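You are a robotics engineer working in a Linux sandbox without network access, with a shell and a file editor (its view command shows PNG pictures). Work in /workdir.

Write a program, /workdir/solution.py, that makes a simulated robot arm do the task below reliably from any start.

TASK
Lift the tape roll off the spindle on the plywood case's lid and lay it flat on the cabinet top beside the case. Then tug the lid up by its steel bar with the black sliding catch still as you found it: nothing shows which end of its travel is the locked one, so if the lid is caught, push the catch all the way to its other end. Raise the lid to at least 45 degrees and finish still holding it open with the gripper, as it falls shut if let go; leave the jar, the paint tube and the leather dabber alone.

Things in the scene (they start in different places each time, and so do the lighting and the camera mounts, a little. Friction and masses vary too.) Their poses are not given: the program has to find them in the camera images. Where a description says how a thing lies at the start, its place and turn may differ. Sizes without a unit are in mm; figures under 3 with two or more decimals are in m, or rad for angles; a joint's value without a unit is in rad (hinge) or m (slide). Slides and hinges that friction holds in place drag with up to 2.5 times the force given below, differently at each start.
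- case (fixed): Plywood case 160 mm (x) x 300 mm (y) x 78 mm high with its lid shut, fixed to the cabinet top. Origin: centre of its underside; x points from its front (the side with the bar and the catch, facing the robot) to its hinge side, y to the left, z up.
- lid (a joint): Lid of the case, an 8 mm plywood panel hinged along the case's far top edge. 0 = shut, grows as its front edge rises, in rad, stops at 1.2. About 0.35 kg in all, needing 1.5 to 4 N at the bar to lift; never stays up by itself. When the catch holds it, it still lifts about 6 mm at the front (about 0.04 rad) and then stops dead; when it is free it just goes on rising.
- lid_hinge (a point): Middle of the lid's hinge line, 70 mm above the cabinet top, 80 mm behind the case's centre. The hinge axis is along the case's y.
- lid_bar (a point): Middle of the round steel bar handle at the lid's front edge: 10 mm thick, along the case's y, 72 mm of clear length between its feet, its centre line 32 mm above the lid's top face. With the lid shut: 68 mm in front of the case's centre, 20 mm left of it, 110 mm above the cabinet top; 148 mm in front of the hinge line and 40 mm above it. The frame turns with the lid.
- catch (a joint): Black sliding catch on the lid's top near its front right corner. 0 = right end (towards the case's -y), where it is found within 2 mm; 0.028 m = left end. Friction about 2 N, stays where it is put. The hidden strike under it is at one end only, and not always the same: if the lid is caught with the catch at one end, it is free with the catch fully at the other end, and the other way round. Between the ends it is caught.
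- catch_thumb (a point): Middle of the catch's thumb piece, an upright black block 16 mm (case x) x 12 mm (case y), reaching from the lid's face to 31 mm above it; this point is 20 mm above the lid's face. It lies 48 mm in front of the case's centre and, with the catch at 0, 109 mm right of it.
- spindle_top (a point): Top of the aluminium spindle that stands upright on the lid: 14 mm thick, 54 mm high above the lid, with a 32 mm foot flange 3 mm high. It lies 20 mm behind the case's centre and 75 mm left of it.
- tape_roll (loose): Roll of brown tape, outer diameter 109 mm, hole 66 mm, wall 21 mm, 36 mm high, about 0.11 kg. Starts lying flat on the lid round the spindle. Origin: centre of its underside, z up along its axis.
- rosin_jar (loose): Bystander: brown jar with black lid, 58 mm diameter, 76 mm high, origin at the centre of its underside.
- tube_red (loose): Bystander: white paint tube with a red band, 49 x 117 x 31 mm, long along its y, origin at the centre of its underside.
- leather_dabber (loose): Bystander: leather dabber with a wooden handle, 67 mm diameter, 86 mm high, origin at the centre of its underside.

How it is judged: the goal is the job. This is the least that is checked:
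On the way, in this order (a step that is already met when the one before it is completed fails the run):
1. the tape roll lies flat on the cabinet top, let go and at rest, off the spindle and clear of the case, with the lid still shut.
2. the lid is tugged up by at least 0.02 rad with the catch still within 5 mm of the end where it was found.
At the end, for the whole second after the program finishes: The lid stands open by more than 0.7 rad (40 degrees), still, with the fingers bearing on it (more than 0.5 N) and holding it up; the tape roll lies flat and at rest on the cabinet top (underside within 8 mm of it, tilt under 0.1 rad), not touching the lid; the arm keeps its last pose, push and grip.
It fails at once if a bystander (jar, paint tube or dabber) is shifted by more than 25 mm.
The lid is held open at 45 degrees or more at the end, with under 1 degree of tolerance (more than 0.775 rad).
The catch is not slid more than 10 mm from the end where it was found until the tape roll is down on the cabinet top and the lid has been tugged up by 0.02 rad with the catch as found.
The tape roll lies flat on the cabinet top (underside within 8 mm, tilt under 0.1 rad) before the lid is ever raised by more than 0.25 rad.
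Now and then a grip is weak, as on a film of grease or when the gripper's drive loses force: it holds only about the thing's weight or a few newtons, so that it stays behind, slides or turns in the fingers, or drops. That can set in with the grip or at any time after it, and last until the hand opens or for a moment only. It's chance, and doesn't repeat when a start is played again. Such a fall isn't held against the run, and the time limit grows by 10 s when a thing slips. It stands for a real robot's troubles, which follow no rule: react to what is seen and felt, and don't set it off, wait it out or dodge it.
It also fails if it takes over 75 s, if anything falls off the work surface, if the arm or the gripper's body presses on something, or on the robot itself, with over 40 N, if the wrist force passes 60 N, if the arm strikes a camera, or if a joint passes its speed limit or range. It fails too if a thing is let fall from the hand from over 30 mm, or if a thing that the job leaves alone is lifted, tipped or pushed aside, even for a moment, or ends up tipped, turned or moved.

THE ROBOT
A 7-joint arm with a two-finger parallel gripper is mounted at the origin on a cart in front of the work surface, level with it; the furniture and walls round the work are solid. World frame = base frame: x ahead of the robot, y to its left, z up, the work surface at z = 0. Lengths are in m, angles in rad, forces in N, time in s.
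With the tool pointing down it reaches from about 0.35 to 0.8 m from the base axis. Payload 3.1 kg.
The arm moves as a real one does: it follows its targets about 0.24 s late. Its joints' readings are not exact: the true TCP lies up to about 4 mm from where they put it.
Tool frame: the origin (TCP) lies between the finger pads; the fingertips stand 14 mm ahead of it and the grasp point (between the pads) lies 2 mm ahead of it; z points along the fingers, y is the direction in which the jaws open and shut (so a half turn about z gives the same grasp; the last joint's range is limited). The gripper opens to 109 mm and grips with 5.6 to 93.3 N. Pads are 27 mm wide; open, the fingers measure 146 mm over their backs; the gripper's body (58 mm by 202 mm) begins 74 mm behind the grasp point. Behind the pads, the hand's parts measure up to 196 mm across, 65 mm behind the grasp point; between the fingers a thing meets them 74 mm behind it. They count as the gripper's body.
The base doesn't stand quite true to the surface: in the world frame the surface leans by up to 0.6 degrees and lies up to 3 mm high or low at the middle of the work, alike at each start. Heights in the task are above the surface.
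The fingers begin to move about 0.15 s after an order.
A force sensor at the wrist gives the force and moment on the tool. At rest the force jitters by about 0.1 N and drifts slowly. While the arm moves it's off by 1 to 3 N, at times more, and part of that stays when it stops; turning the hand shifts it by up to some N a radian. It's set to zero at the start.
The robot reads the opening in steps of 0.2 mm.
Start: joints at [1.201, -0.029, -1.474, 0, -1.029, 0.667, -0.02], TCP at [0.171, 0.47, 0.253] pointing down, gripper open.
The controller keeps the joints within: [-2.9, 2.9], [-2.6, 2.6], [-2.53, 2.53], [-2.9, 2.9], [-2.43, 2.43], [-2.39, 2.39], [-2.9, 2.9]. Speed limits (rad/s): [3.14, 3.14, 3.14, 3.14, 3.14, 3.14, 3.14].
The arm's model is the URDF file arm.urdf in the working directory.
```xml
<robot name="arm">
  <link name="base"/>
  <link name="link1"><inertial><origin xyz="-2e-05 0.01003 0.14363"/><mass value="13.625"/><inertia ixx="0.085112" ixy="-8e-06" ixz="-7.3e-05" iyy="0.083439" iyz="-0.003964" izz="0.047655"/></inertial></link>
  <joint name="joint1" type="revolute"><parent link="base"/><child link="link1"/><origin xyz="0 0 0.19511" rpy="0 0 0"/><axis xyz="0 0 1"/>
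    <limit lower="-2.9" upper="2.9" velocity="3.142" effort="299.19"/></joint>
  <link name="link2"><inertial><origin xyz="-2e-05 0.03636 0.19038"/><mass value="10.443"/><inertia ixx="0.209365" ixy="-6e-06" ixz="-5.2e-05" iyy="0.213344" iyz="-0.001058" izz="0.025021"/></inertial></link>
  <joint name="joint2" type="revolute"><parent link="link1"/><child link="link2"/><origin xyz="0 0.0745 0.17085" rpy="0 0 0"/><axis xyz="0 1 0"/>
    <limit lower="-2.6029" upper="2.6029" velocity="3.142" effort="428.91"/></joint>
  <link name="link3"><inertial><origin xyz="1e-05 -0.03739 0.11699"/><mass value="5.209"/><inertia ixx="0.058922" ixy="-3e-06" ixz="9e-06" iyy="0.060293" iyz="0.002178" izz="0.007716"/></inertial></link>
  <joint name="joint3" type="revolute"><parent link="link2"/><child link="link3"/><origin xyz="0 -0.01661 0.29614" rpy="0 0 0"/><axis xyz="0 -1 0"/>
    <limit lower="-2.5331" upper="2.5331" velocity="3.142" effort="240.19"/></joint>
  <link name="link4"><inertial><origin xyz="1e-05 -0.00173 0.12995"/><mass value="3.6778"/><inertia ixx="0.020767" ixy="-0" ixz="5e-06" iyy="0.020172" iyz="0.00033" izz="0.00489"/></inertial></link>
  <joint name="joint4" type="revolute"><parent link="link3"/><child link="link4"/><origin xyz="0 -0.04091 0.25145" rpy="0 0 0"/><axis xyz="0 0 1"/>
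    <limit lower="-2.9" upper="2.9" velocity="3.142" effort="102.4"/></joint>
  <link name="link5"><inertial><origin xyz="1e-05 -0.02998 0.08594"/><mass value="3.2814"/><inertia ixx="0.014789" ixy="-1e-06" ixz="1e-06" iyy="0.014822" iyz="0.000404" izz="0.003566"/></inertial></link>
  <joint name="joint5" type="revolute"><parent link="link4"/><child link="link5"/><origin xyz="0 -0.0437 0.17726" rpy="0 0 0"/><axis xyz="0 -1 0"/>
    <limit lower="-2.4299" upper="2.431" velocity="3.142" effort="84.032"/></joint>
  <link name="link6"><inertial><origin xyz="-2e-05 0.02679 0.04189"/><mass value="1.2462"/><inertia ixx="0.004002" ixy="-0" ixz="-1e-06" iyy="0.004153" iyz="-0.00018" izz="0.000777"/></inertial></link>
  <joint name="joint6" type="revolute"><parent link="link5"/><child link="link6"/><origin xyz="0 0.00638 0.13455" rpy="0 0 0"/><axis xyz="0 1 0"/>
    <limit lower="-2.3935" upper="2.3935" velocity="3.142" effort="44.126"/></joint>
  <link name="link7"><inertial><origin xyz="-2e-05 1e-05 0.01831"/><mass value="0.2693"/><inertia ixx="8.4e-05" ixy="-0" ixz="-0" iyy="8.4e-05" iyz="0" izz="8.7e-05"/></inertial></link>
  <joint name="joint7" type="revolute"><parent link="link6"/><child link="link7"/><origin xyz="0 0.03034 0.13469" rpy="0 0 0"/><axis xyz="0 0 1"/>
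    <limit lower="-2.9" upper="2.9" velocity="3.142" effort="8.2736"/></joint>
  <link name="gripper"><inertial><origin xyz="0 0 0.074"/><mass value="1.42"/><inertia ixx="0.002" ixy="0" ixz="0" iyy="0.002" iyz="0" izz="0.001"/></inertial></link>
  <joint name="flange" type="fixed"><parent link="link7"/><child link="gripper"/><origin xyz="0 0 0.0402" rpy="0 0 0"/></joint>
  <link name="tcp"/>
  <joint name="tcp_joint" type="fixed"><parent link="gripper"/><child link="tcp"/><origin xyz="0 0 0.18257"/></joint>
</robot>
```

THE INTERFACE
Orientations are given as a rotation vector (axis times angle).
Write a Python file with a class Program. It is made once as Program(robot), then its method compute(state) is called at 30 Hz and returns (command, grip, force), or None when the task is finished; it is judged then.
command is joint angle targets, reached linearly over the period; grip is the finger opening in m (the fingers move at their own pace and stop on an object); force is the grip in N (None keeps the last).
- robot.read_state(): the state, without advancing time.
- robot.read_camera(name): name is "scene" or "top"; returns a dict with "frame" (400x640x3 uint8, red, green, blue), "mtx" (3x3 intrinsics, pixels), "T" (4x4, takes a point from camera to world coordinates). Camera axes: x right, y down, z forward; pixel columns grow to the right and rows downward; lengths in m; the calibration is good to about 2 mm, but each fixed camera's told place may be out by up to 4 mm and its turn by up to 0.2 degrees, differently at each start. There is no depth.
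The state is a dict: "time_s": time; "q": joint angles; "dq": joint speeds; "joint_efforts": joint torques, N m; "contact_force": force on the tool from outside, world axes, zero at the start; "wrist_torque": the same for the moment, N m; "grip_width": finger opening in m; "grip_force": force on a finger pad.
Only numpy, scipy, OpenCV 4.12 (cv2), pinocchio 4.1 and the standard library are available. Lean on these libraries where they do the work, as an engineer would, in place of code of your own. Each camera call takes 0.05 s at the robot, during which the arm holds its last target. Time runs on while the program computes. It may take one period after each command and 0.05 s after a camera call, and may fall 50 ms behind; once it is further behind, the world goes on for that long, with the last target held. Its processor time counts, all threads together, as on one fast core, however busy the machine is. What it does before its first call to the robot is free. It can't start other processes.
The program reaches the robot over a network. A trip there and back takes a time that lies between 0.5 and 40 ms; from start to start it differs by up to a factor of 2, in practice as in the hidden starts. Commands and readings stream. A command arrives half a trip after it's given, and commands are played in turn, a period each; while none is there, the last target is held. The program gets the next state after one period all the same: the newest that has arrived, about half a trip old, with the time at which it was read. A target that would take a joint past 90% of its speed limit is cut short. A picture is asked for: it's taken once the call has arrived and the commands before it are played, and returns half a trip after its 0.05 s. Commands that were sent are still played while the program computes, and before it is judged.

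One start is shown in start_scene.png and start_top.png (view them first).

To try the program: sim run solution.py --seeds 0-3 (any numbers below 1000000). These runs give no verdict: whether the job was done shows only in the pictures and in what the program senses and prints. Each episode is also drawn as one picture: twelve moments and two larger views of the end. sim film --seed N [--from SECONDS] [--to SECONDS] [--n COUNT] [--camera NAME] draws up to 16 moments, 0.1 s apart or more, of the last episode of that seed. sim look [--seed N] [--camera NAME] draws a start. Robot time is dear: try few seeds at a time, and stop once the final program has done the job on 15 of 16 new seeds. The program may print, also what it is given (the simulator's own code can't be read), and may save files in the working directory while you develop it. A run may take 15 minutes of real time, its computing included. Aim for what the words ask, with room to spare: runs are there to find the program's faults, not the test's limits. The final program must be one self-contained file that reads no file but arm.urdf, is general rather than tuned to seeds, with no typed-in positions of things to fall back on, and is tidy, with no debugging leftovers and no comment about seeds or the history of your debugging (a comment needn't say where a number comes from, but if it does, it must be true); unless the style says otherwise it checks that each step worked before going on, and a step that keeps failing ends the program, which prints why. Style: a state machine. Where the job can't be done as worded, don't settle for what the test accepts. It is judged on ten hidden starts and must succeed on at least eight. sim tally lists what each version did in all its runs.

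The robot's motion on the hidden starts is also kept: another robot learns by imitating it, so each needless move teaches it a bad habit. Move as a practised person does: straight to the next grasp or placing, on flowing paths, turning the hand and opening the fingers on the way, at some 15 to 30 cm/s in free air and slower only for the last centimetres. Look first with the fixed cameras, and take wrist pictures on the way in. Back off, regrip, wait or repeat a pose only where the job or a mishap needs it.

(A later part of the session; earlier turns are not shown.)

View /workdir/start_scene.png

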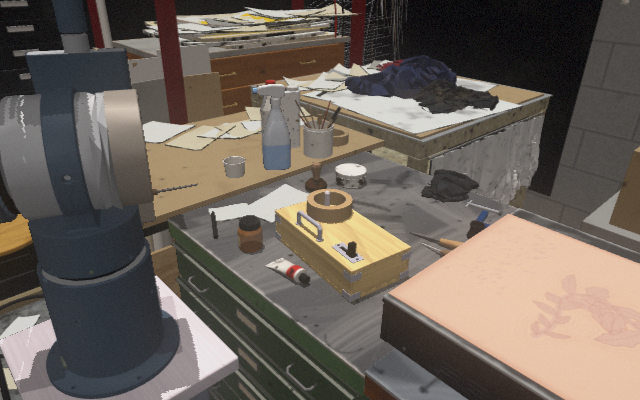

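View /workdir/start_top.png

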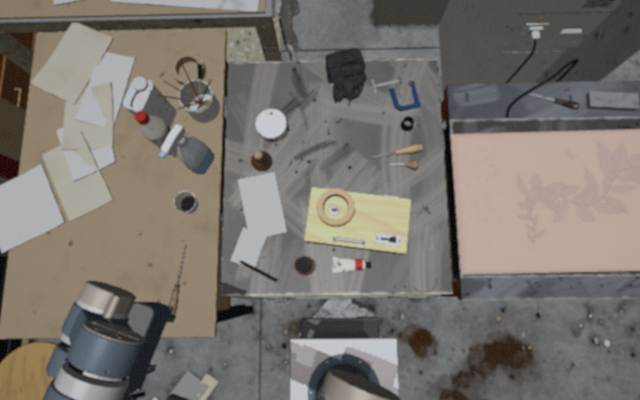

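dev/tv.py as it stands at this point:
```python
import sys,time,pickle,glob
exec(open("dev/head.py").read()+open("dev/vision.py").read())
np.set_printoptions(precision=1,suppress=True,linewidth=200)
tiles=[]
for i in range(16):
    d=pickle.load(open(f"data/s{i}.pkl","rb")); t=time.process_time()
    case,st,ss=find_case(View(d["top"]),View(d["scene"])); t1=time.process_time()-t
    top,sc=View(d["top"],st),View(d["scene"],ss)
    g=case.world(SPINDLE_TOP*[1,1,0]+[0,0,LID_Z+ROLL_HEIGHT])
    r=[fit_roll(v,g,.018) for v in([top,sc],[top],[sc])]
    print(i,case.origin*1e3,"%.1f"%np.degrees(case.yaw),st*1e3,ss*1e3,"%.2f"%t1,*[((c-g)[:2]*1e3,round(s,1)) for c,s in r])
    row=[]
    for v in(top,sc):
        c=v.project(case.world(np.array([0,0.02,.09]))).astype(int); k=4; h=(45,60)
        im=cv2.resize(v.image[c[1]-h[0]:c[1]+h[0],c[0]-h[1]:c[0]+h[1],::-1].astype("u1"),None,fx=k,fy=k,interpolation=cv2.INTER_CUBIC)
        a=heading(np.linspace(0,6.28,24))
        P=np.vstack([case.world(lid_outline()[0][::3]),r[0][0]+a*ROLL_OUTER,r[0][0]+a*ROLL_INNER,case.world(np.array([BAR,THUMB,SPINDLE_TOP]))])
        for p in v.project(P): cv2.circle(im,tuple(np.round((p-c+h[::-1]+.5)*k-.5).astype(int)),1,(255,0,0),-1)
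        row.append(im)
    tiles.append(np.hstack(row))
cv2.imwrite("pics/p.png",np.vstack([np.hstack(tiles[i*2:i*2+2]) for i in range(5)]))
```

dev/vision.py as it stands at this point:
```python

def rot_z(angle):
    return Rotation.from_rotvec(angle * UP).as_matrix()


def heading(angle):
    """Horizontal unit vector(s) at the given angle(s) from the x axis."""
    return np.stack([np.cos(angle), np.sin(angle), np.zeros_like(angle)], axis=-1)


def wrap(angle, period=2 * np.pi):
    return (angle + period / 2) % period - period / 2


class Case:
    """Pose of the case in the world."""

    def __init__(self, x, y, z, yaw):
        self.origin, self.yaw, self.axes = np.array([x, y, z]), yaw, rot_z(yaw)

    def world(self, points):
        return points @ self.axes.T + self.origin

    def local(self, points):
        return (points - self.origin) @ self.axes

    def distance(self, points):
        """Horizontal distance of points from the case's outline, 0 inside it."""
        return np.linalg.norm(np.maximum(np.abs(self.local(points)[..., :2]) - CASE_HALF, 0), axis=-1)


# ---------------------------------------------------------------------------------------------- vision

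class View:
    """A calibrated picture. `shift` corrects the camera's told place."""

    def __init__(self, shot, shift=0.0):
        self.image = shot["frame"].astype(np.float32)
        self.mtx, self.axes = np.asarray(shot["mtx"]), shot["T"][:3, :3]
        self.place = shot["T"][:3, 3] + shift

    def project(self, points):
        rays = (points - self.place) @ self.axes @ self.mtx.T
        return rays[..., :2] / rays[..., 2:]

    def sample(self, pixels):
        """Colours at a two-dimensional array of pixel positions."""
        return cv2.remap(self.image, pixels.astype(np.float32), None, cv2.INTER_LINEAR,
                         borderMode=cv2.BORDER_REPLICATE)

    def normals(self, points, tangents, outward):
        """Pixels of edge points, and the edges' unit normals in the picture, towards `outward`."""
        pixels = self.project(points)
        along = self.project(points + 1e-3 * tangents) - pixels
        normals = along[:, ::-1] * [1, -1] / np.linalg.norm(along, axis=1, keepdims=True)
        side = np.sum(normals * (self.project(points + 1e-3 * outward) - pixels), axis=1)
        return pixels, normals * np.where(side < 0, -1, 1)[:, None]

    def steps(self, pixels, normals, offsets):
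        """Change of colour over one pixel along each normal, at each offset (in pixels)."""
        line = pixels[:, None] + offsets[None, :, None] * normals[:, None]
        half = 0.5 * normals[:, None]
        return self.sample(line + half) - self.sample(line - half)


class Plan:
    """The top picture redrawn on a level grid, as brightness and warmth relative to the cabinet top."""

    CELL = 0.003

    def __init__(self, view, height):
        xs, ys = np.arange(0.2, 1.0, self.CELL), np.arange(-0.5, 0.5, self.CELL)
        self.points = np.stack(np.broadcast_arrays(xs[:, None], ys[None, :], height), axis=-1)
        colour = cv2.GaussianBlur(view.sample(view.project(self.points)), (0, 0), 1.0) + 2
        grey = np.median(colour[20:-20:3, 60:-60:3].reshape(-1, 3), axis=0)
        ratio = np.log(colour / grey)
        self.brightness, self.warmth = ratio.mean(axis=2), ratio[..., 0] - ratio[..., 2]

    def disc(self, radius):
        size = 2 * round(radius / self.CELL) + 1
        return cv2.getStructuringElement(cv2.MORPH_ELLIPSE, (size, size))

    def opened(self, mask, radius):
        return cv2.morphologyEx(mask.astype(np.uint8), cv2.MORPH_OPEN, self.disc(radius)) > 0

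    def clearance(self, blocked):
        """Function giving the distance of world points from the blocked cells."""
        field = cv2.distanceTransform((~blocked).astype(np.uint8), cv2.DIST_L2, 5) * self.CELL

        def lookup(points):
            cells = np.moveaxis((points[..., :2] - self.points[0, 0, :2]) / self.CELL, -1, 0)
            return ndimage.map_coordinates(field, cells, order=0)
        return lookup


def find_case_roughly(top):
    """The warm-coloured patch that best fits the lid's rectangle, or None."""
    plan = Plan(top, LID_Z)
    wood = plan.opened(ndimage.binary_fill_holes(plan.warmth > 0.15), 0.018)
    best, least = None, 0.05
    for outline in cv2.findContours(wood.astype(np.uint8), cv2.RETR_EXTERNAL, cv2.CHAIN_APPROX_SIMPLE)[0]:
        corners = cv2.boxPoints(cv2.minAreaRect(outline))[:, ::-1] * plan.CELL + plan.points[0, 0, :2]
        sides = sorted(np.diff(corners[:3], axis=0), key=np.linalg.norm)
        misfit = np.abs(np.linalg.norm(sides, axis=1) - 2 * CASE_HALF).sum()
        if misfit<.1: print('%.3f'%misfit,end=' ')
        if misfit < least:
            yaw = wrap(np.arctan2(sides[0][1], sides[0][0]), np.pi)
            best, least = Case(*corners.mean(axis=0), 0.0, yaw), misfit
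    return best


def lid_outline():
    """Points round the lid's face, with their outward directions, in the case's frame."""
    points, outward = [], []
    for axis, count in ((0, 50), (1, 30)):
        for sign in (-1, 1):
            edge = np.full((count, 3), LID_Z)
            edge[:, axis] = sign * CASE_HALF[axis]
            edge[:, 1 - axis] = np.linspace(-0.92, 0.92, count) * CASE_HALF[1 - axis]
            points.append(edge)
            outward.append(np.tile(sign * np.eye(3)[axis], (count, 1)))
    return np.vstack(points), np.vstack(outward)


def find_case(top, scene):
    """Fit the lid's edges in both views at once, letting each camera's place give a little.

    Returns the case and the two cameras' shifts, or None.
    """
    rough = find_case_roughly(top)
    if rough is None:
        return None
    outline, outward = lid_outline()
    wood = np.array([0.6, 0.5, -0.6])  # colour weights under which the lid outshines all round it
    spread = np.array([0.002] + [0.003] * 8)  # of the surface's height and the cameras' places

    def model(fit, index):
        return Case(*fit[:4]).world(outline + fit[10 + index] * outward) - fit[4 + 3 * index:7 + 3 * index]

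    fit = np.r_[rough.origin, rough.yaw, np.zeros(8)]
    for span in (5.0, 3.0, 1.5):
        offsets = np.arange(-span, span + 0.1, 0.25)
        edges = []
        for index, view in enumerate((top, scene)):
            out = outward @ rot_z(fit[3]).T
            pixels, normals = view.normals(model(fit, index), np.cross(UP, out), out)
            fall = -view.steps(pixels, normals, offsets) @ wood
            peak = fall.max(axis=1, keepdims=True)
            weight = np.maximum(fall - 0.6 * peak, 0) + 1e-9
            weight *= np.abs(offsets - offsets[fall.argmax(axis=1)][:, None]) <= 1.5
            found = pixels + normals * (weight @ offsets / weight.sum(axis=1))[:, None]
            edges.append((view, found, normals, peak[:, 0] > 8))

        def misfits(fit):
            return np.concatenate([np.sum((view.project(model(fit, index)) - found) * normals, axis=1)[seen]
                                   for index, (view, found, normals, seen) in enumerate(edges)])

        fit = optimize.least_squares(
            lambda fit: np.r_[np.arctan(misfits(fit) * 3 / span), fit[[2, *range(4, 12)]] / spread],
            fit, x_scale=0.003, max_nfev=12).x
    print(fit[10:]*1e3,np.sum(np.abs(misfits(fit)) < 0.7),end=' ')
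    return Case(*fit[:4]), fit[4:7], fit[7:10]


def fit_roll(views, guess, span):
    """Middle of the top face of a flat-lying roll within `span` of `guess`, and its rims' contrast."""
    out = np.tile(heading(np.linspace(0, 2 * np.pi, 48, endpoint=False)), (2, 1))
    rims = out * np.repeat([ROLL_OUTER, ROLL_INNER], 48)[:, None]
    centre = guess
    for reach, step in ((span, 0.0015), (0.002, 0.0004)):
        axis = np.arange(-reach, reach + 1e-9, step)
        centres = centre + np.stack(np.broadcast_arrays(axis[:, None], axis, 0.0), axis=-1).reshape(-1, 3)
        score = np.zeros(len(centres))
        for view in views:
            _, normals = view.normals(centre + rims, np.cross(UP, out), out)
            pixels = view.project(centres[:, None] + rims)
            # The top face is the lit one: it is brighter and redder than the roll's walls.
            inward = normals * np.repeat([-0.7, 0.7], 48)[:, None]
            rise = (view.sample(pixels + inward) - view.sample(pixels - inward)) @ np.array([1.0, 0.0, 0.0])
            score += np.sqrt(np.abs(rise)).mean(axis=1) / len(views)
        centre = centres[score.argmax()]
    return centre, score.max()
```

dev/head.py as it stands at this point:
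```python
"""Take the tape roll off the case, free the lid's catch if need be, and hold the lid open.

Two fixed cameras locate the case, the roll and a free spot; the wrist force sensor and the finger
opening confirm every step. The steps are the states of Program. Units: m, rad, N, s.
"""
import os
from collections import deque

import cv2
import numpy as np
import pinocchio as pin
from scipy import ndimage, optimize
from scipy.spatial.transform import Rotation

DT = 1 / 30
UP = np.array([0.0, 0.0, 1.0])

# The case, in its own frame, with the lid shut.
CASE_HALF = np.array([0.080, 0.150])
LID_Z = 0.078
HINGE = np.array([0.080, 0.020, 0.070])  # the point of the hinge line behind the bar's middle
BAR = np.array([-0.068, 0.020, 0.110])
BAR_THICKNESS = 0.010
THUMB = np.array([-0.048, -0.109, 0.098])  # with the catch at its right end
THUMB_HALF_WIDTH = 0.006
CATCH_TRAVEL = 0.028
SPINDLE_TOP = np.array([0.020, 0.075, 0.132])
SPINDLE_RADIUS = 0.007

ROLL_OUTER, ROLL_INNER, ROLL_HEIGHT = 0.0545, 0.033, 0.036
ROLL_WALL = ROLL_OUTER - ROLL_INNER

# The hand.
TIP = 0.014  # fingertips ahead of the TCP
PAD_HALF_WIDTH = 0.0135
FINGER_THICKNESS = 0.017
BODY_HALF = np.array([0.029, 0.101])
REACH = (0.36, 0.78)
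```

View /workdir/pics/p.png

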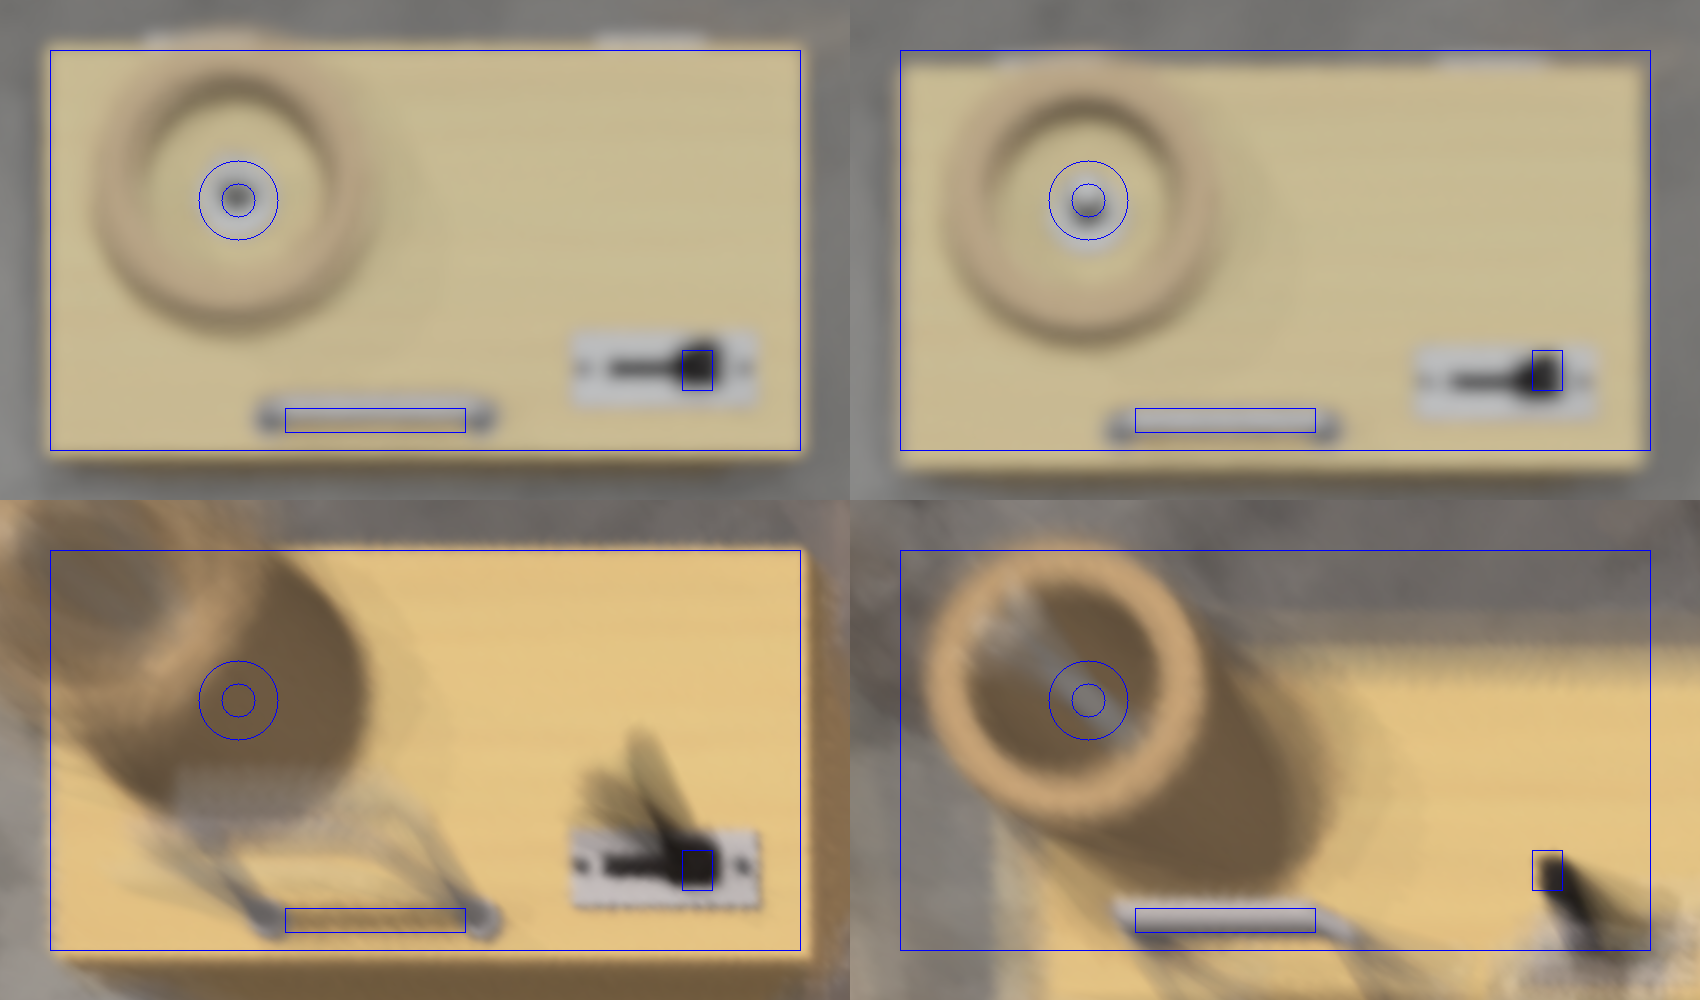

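```bash
cd /workdir; python - <<'E'
s=open("dev/vision.py").read()
s=s.replace("        if misfit<.1: print('%.3f'%misfit,end=' ')\n","")
s=s.replace("    print(fit[10:]*1e3,np.sum(np.abs(misfits(fit)) < 0.7),end=' ')\n","    if np.sum(np.abs(misfits(fit)) < 0.7) < len(outline):\n        return None\n")
a=s.index("def find_case_roughly"); b=s.index("def lid_outline")
s=s[:a]+'''def case_candidates(top):
    """Rough poses of the warm-coloured patches that are about the lid's size, the closest match first."""
    plan = Plan(top, LID_Z)
    wood = plan.opened(ndimage.binary_fill_holes(plan.warmth > 0.15), 0.024)
    found = []
    for outline in cv2.findContours(wood.astype(np.uint8), cv2.RETR_EXTERNAL, cv2.CHAIN_APPROX_SIMPLE)[0]:
        corners = cv2.boxPoints(cv2.minAreaRect(outline))[:, ::-1] * plan.CELL + plan.points[0, 0, :2]
        sides = sorted(np.diff(corners[:3], axis=0), key=np.linalg.norm)
        misfit = np.abs(np.linalg.norm(sides, axis=1) - 2 * CASE_HALF).sum()
        if misfit < 0.08:
            yaw = wrap(np.arctan2(sides[0][1], sides[0][0]), np.pi)
            found.append((misfit, Case(*corners.mean(axis=0), 0.0, yaw)))
    return [case for _, case in sorted(found, key=lambda item: item[0])]


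'''+s[b:]
s=s.replace("def find_case(top, scene):","def fit_case(top, scene, rough):").replace("""    rough = find_case_roughly(top)
    if rough is None:
        return None
""","")
s=s.replace("Returns the case and the two cameras' shifts, or None.","Returns the case and the two cameras' shifts, or None if the edges are not there.")
s=s.replace("    spread = np.array([0.002] + [0.003] * 8)  # of the surface's height and the cameras' places\n","""    # Unknowns: the case's x, y, z and yaw, two camera shifts, and the lid's overhang in each view.
    trust = 1 / np.r_[np.inf, np.inf, 0.0015, np.inf, np.full(6, 0.002), 0.005, 0.005]
""").replace("fit[[2, *range(4, 12)]] / spread","fit * trust")
a=s.index("def fit_roll")
s=s[:a]+'''def fit_roll(views, guess, span):
    """Middle of the top face of a flat-lying roll within `span` of `guess`, and its rims' contrast."""
    out = np.tile(heading(np.linspace(0, 2 * np.pi, 36, endpoint=False)), (2, 1))
    rims = out * np.repeat([ROLL_OUTER, ROLL_INNER_RIM], 36)[:, None]
    out *= np.repeat([1, -1], 36)[:, None]
    centre = guess
    for reach, step in ((span, 0.002), (0.002, 0.0004)):
        axis = np.arange(-reach, reach + 1e-9, step)
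        centres = centre + np.stack(np.broadcast_arrays(axis[:, None], axis, 0.0), axis=-1).reshape(-1, 3)
        score = np.zeros(len(centres))
        for view in views:
            _, normals = view.normals(centre + rims, np.cross(UP, out), out)
            pixels = view.project(centres[:, None] + rims)
            # The lit top face is redder than the roll's walls and the cabinet.
            fall = (view.sample(pixels - 0.7 * normals) - view.sample(pixels + 0.7 * normals))[..., 0]
            score += np.tanh(fall / 60).mean(axis=1) / len(views)
        centre = centres[score.argmax()]
    return centre, score.max()


def find_hand(view, empty, tcp, jaws, opening):
    """How far along `jaws` the hand appears from where its joints put it, or None if it isn't seen.

    The hand points down and faces the camera; `empty` is the same view without it.
    """
    heights = np.linspace(0.003, 0.045, 16) - TIP
    edges = [(opening / 2, heights), (opening / 2 + FINGER_THICKNESS - 0.0005, heights)]
    points = np.vstack([tcp + side * across * jaws + np.outer(up, UP) for across, up in edges for side in (-1, 1)])
    shifts = np.arange(-0.011, 0.0111, 0.00025)
    pixels = view.project(points + shifts[:, None, None] * jaws)
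    _, normals = view.normals(points, UP, jaws)
    inward = 0.7 * normals * np.repeat([-1, 1, 1, -1], len(heights))[:, None]
    cover = [np.abs(view.sample(p) - empty.sample(p)).mean(axis=2) for p in (pixels + inward, pixels - inward)]
    score = np.tanh((cover[0] - cover[1]) / 50).mean(axis=1)
    return shifts[score.argmax()] if score.max() > 0.15 else None


# -------------------------------------------------------------------------------------------- planning

class Cabinet:
    """What the top picture shows of the cabinet top: things standing on it, and sheets of paper."""

    def __init__(self, top, case):
        plan = Plan(top, case.origin[2])

        def patches(mask, least_area):
            labels, _ = ndimage.label(mask)
            return mask & (np.bincount(labels.ravel()) * plan.CELL ** 2 > least_area)[labels]

        on_case = case.distance(plan.points) < 0.004
        coloured = patches((plan.warmth > 0.12) | (plan.warmth < -0.3), 5e-5)
        bright = (plan.brightness > 0.25) & ~coloured & ~on_case
        paper = patches(plan.opened(bright, 0.009), 0.012)
        bright &= ~ndimage.binary_dilation(paper, iterations=4)
        things = on_case | coloured | patches(bright, 3e-4) | patches(plan.brightness < -0.55, 3e-4)
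        self.case = case
        self.from_things = plan.clearance(things)
        self.from_paper = plan.clearance(paper)
        self.from_others = plan.clearance(things & (case.distance(plan.points) > 0.04))

    def hand_room(self, tcp, yaw):
        """Room round the outline of the hand's body, for arrays of places and one yaw."""
        spine = np.linspace(-1, 1, 7)[:, None] * (BODY_HALF[1] - 0.015) * heading(yaw)
        return self.from_things(tcp[..., None, :] + spine).min(axis=-1) - BODY_HALF[0]

    def choose_spot(self, roll, yaw, lever):
        """The handiest free place for the roll's middle and the hand's yaw there, or None.

        The roll now lies at `roll`, and the TCP holds it `lever` from its middle along `yaw`.
        """
        xs, ys = np.arange(REACH[0], REACH[1] + 0.04, 0.008), np.arange(-0.4, 0.4, 0.008)
        spots = np.stack(np.broadcast_arrays(xs[:, None], ys, self.case.origin[2]), axis=-1).reshape(-1, 3)
        gap = self.case.distance(spots) - ROLL_OUTER
        spots = spots[(self.from_things(spots) > ROLL_OUTER + 0.012) & (gap > 0.022) & (gap < 0.13)]
        if not len(spots):
            return None

        def shortfall(room, wanted):
            return np.maximum(wanted - room, 0)

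        route = roll + np.linspace(0, 1, 12)[:, None, None] * (spots - roll)
        cost = (np.linalg.norm((spots - roll)[:, :2], axis=1)
                + np.linalg.norm((spots - self.case.world(BAR))[:, :2], axis=1)
                + 8 * shortfall(self.from_things(spots) - ROLL_OUTER, 0.03)
                + 5 * shortfall(self.from_others(route).min(axis=0) - ROLL_OUTER, 0.06)
                + 0.3 * (self.from_paper(spots) < ROLL_OUTER + 0.005)
                + 0.1 * (self.case.local(spots)[:, 0] > CASE_HALF[0]))
        best, least = None, np.inf
        for turn in np.radians(np.arange(-120, 121, 15)):
            tcp = spots + lever * heading(yaw + turn)
            radius, room = np.linalg.norm(tcp[:, :2], axis=1), self.hand_room(tcp, yaw + turn)
            wrist = np.arctan2(tcp[:, 1], tcp[:, 0]) - (yaw + turn) - np.pi / 2
            turning = abs(turn) + abs(yaw + turn - self.case.yaw)
            total = cost + 0.08 * turning + 5 * shortfall(room, 0.025)
            total[(room < 0.008) | (radius < REACH[0]) | (radius > REACH[1]) | (np.abs(wrist) > 2.6)] = np.inf
            if total.min() < least:
                best, least = (spots[total.argmin()], yaw + turn), total.min()
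        return best
'''
open("dev/vision.py","w").write(s)
h=open("dev/head.py").read()
h=h.replace("ROLL_WALL = ROLL_OUTER - ROLL_INNER\n","ROLL_INNER_RIM = 0.0375  # the hole's radius as the pictures show it at the top face\n")
open("dev/head.py","w").write(h)
E
cat > dev/tv.py <<'E'
import sys,time,pickle,glob
exec(open("dev/head.py").read()+open("dev/vision.py").read())
cv2.setNumThreads(1)
np.set_printoptions(precision=1,suppress=True,linewidth=200)
tiles=[]
for i in range(16):
    d=pickle.load(open(f"data/s{i}.pkl","rb")); t=time.process_time()
    T,S=View(d["top"]),View(d["scene"])
    case,st,ss=next(filter(None,(fit_case(T,S,r) for r in case_candidates(T)))); t1=time.process_time()-t
    top,sc=View(d["top"],st),View(d["scene"],ss)
    g=case.world(SPINDLE_TOP*[1,1,0]+[0,0,LID_Z+ROLL_HEIGHT])
    r=[fit_roll(v,g,.026) for v in([top,sc],[top],[sc])]
    t=time.process_time(); cab=Cabinet(top,case); roll=r[0][0]
    v=roll-sc.place; yaw=np.arctan2(v[1],v[0])-np.pi/2; o=(roll-g)@heading(yaw); lever=np.sign(o)*.044
    sp=cab.choose_spot(roll,yaw,lever); t2=time.process_time()-t
    print(i,case.origin*1e3,"%.1f"%np.degrees(case.yaw),st*1e3,ss*1e3,"%.2f %.2f"%(t1,t2),*[((c-g)[:2]*1e3,round(s,2)) for c,s in r],"%.1f"%(o*1e3))
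    X,Y=np.meshgrid(np.arange(.95,.22,-.0018),np.arange(.45,-.42,-.0018),indexing="ij"); P=np.dstack([X,Y,X*0])
    im=top.sample(top.project(P))[...,::-1].astype("u1").copy()
    im[cab.from_things(P)==0,2]=255; im[cab.from_paper(P)==0,0]=255
    px=lambda p:(round((.45-p[1])/.0018),round((.95-p[0])/.0018))
    if sp:
        cv2.circle(im,px(sp[0]),30,(0,255,0),2); c=sp[0]+lever*heading(sp[1]); a=heading(sp[1])*.101;b=heading(sp[1]+np.pi/2)*.029
        cv2.polylines(im,[np.array([px(c+a+b),px(c+a-b),px(c-a-b),px(c-a+b)])],True,(255,255,0))
    tiles.append(im)
cv2.imwrite("pics/p.png",np.vstack([np.hstack(tiles[i*4:i*4+4]) for i in range(4)]))
E
OPENBLAS_NUM_THREADS=1 python dev/tv.py | sed 's/np.float64//g;s/array//g'
```

View /workdir/pics/p.png

```text
0 [ 563.5 -119.7   -0.7] 2.2 [0.5 1.7 1.8] [-0.5 -1.7 -0.6] 0.18 0.07 (([-2.4,  2.8]), (0.46)) (([-2. ,  2.4]), (0.15)) (([-2.4,  2.8]), (0.76)) -3.7
1 [593.3  -2.7  -1.2] 11.3 [ 3.3 -1.   2.8] [-3.3  1.  -0.7] 0.06 0.04 (([ 5.2, -0.4]), (0.47)) (([ 5.2, -1.2]), (0.22)) (([5.2, 0.4]), (0.73)) 3.9
2 [579.7 -41.8   0.1] -13.3 [-2.   2.6  0. ] [ 2.  -2.6 -0.2] 0.07 0.03 (([ 3.2, -0.4]), (0.55)) (([ 2.4, -1.6]), (0.31)) (([ 3.6, -0. ]), (0.81)) 2.5
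3 [498.6 -68.9  -0.6] -5.0 [-0.4  2.8  1.7] [ 0.4 -2.8 -0.6] 0.06 0.04 (([3.2, 2.4]), (0.42)) (([4.4, 2.4]), (0.11)) (([2.8, 2.4]), (0.74)) 0.6
4 [621.7  14.8  -0.7] -13.8 [0.9 1.2 3.3] [-0.9 -1.2 -2. ] 0.08 0.03 (([5.2, 4.8]), (0.5)) (([5.2, 3.6]), (0.33)) (([5.6, 6. ]), (0.68)) 0.0
5 [566.3  49.3  -0.8] -6.5 [0.9 1.3 2.9] [-0.9 -1.3 -1.6] 0.08 0.04 (([6.8, 4. ]), (0.6)) (([7.2, 3.2]), (0.33)) (([6.4, 4.8]), (0.89)) 2.1
6 [605.9  29.   -0. ] -2.4 [0.7 2.7 2.5] [-0.7 -2.7 -2.5] 0.05 0.03 (([6.4, 4. ]), (0.49)) (([6.4, 3.6]), (0.29)) (([6.8, 4.8]), (0.7)) 1.7
7 [490.1 -56.4  -1.9] -7.8 [-0.3  1.2  2.4] [ 0.3 -1.2  1. ] 0.05 0.04 (([2. , 1.2]), (0.48)) (([ 1.6, -0.8]), (0.15)) (([2. , 1.6]), (0.83)) 0.6
8 [490.8 -31.1   0.5] 3.8 [1.5 1.3 1. ] [-1.5 -1.3 -2. ] 0.08 0.03 (([-1.6,  2.4]), (0.51)) (([-1.2,  2.8]), (0.23)) (([-1.6,  2. ]), (0.79)) -2.8
Traceback (most recent call last):
  File "/workdir/dev/tv.py", line 9, in <module>
    case,st,ss=next(filter(None,(fit_case(T,S,r) for r in case_candidates(T)))); t1=time.process_time()-t
               ~~~~^^^^^^^^^^^^^^^^^^^^^^^^^^^^^^^^^^^^^^^^^^^^^^^^^^^^^^^^^^^^
StopIteration
```

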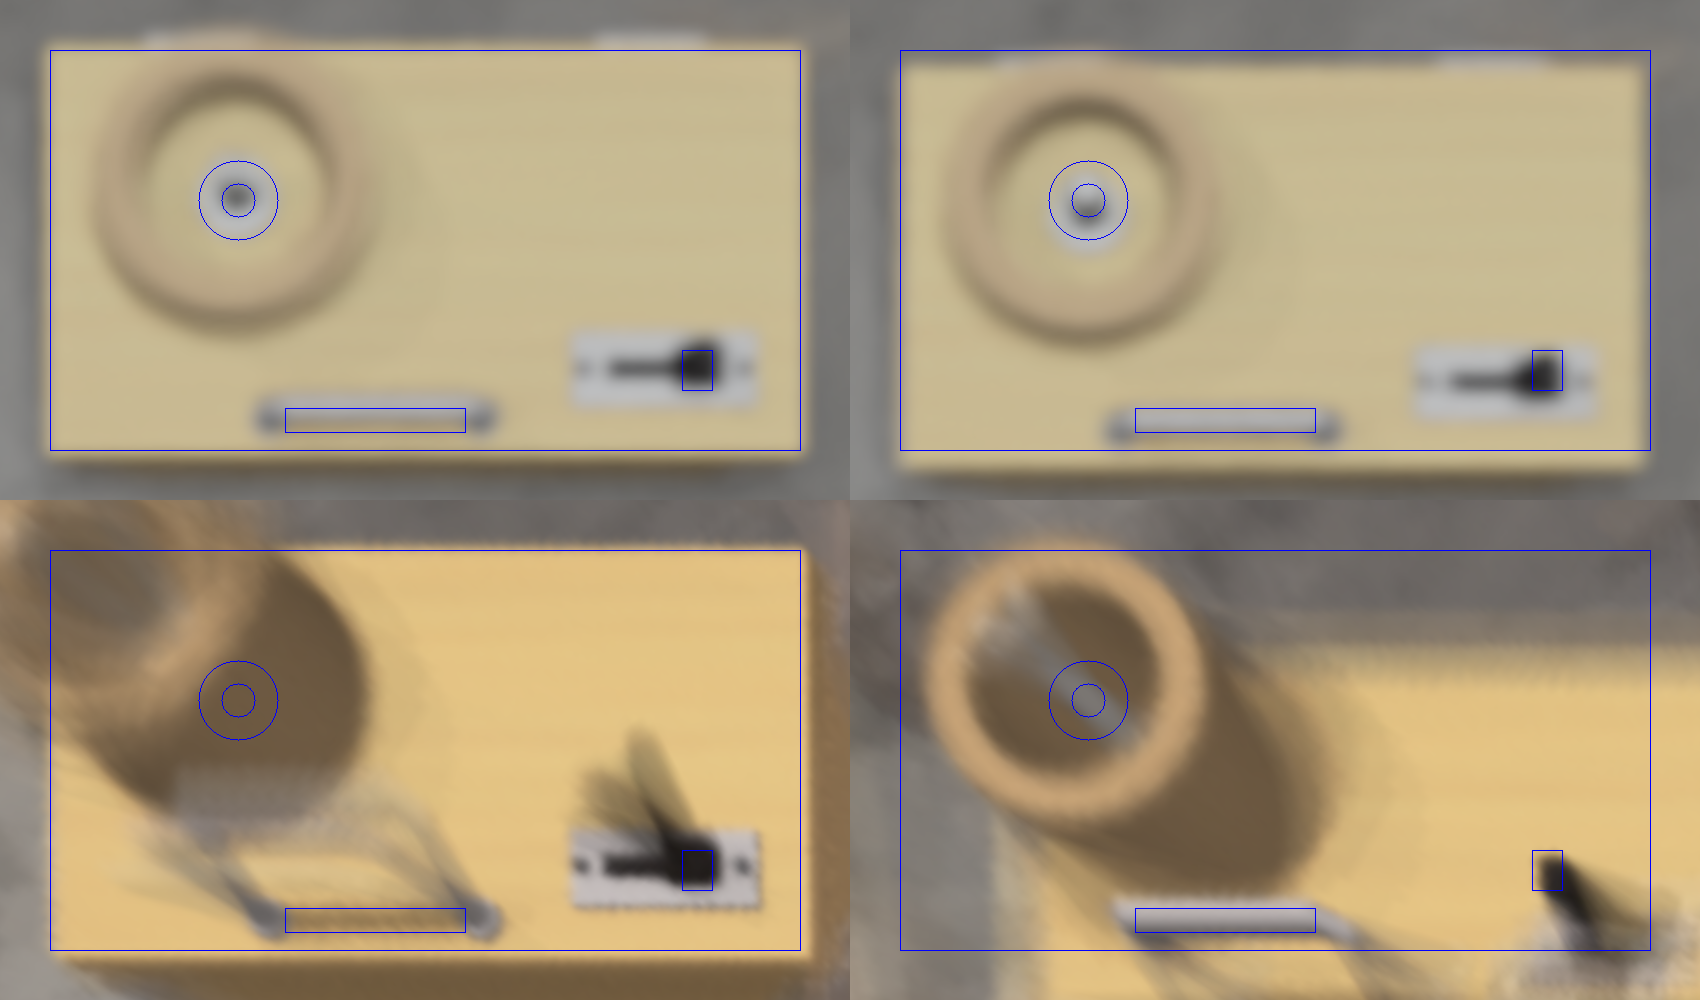

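```bash
cd /workdir; python - <<'E'
s=open("dev/vision.py").read()
a=s.index("def case_candidates"); b=s.index("def lid_outline")
s=s[:a]+'''def guess_case(top):
    """Rough pose of the case: the lid-sized rectangle that is warm-coloured inside and grey all round."""
    plan = Plan(top, LID_Z)
    warm = np.clip(plan.warmth[::2, ::2] / 0.25, 0, 1)
    axis = np.arange(-35, 36) * 2 * plan.CELL
    window = np.stack(np.broadcast_arrays(axis[:, None], axis, 0.0), axis=-1)
    best, most = None, -np.inf
    for yaw in np.radians(np.arange(-75, 76, 3)):
        distance = Case(0, 0, 0, yaw).distance(window)
        template = np.where(distance < 0.003, 1, np.where(distance < 0.03, -1, 0)).astype(np.float32)
        match = cv2.filter2D(warm, -1, template, borderType=cv2.BORDER_REPLICATE)
        if match.max() > most:
            x, y, _ = plan.points[::2, ::2][np.unravel_index(match.argmax(), match.shape)]
            best, most = Case(x, y, 0.0, yaw), match.max()
    return best


'''+s[b:]
s=s.replace("def fit_case(top, scene, rough):","def find_case(top, scene):").replace("    outline, outward = lid_outline()\n","    rough = guess_case(top)\n    outline, outward = lid_outline()\n")
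open("dev/vision.py","w").write(s)
E
sed -i 's/next(filter.*T))));/find_case(T,S);/' dev/tv.py
OPENBLAS_NUM_THREADS=1 python dev/tv.py | sed 's/np.float64//g;s/array//g'
```

View /workdir/pics/p.png

```text
0 [ 563.5 -119.7   -0.7] 2.2 [0.6 1.7 1.8] [-0.6 -1.7 -0.6] 0.42 0.10 (([-2.4,  2.8]), (0.46)) (([-2. ,  2.4]), (0.15)) (([-2.4,  2.8]), (0.76)) -3.7
1 [593.3  -2.7  -1.2] 11.3 [ 3.3 -1.   2.8] [-3.3  1.  -0.7] 0.43 0.04 (([ 5.2, -0.4]), (0.47)) (([ 5.2, -1.2]), (0.22)) (([5.2, 0.4]), (0.73)) 3.9
2 [579.7 -41.8   0.1] -13.3 [-2.   2.6 -0. ] [ 2.  -2.6 -0.2] 0.40 0.04 (([ 3.2, -0.4]), (0.55)) (([ 2.4, -1.6]), (0.31)) (([4. , 0.4]), (0.81)) 2.5
3 [498.6 -68.9  -0.6] -5.0 [-0.4  2.8  1.7] [ 0.4 -2.8 -0.6] 0.43 0.04 (([3.2, 2.4]), (0.42)) (([4.4, 2.4]), (0.11)) (([2.8, 2.4]), (0.74)) 0.6
4 [621.6  14.8  -0.7] -13.8 [0.9 1.2 3.3] [-0.9 -1.2 -2. ] 0.42 0.03 (([5.2, 4.4]), (0.5)) (([5.2, 3.6]), (0.33)) (([5.6, 6. ]), (0.68)) 0.3
5 [566.3  49.3  -0.8] -6.5 [0.9 1.3 2.9] [-0.9 -1.3 -1.6] 0.40 0.03 (([6.8, 4. ]), (0.6)) (([7.2, 3.2]), (0.33)) (([6.4, 4.8]), (0.89)) 2.1
6 [605.9  29.   -0. ] -2.4 [0.7 2.7 2.5] [-0.7 -2.7 -2.5] 0.42 0.04 (([6.4, 4. ]), (0.49)) (([6.4, 3.6]), (0.29)) (([7.2, 4.8]), (0.7)) 1.7
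7 [490.1 -56.4  -1.9] -7.9 [-0.3  1.2  2.4] [ 0.3 -1.2  1. ] 0.41 0.03 (([2. , 1.2]), (0.48)) (([ 1.6, -0.8]), (0.15)) (([2. , 1.6]), (0.83)) 0.6
8 [490.8 -31.1   0.5] 3.8 [1.5 1.3 1. ] [-1.5 -1.3 -2. ] 0.40 0.03 (([-1.6,  2.4]), (0.51)) (([-1.2,  2.8]), (0.23)) (([-1.6,  2. ]), (0.79)) -2.8
9 [617.3 -88.8  -0.4] 6.8 [-0.3  3.3  1.2] [ 0.3 -3.3 -0.5] 0.42 0.03 (([4.4, 6.8]), (0.57)) (([3.6, 5.6]), (0.3)) (([5.2, 8. ]), (0.88)) -2.4
10 [ 619.1 -100.3    0.4] -9.0 [1.6 0.9 1.9] [-1.6 -0.9 -2.7] 0.39 0.03 (([4.8, 3.6]), (0.42)) (([4. , 2.4]), (0.21)) (([5.6, 4.4]), (0.66)) 0.1
11 [494.7  30.9  -0.5] -14.8 [0.7 0.6 1.5] [-0.7 -0.6 -0.5] 0.40 0.04 (([-2.4, -3.2]), (0.45)) (([-2. , -3.6]), (0.24)) (([-2.4, -3.2]), (0.66)) 0.4
12 [559.6 -47.9  -1.2] -27.8 [ 1.  -1.   2.5] [-1.   1.  -0.3] 0.47 0.05 (([-0.8,  1.2]), (0.47)) (([-0.4, -0.8]), (0.19)) (([-0.4,  2. ]), (0.78)) -1.4
13 [ 571.8 -118.4   -0.9] 4.7 [0.8 3.  1.6] [-0.8 -3.   0.1] 0.43 0.04 (([1.2, 4. ]), (0.44)) (([ 2.4, 25.6]), (0.13)) (([1.6, 4.4]), (0.77)) -2.2
14 [610.9 -77.   -0.1] 9.3 [2.  1.2 0.9] [-2.  -1.2 -0.7] 0.45 0.04 (([ 4.4, -0. ]), (0.42)) (([ 3.6, -1.6]), (0.26)) (([5.6, 1.6]), (0.64)) 2.9
15 [ 569.3 -102.3   -0.9] -30.6 [ 1.3 -2.4  2.7] [-1.3  2.4 -1.1] 0.45 0.04 (([ 3.6, -4.8]), (0.55)) (([ 2.4, -6.8]), (0.35)) (([ 4.8, -3.2]), (0.84)) 6.0
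```

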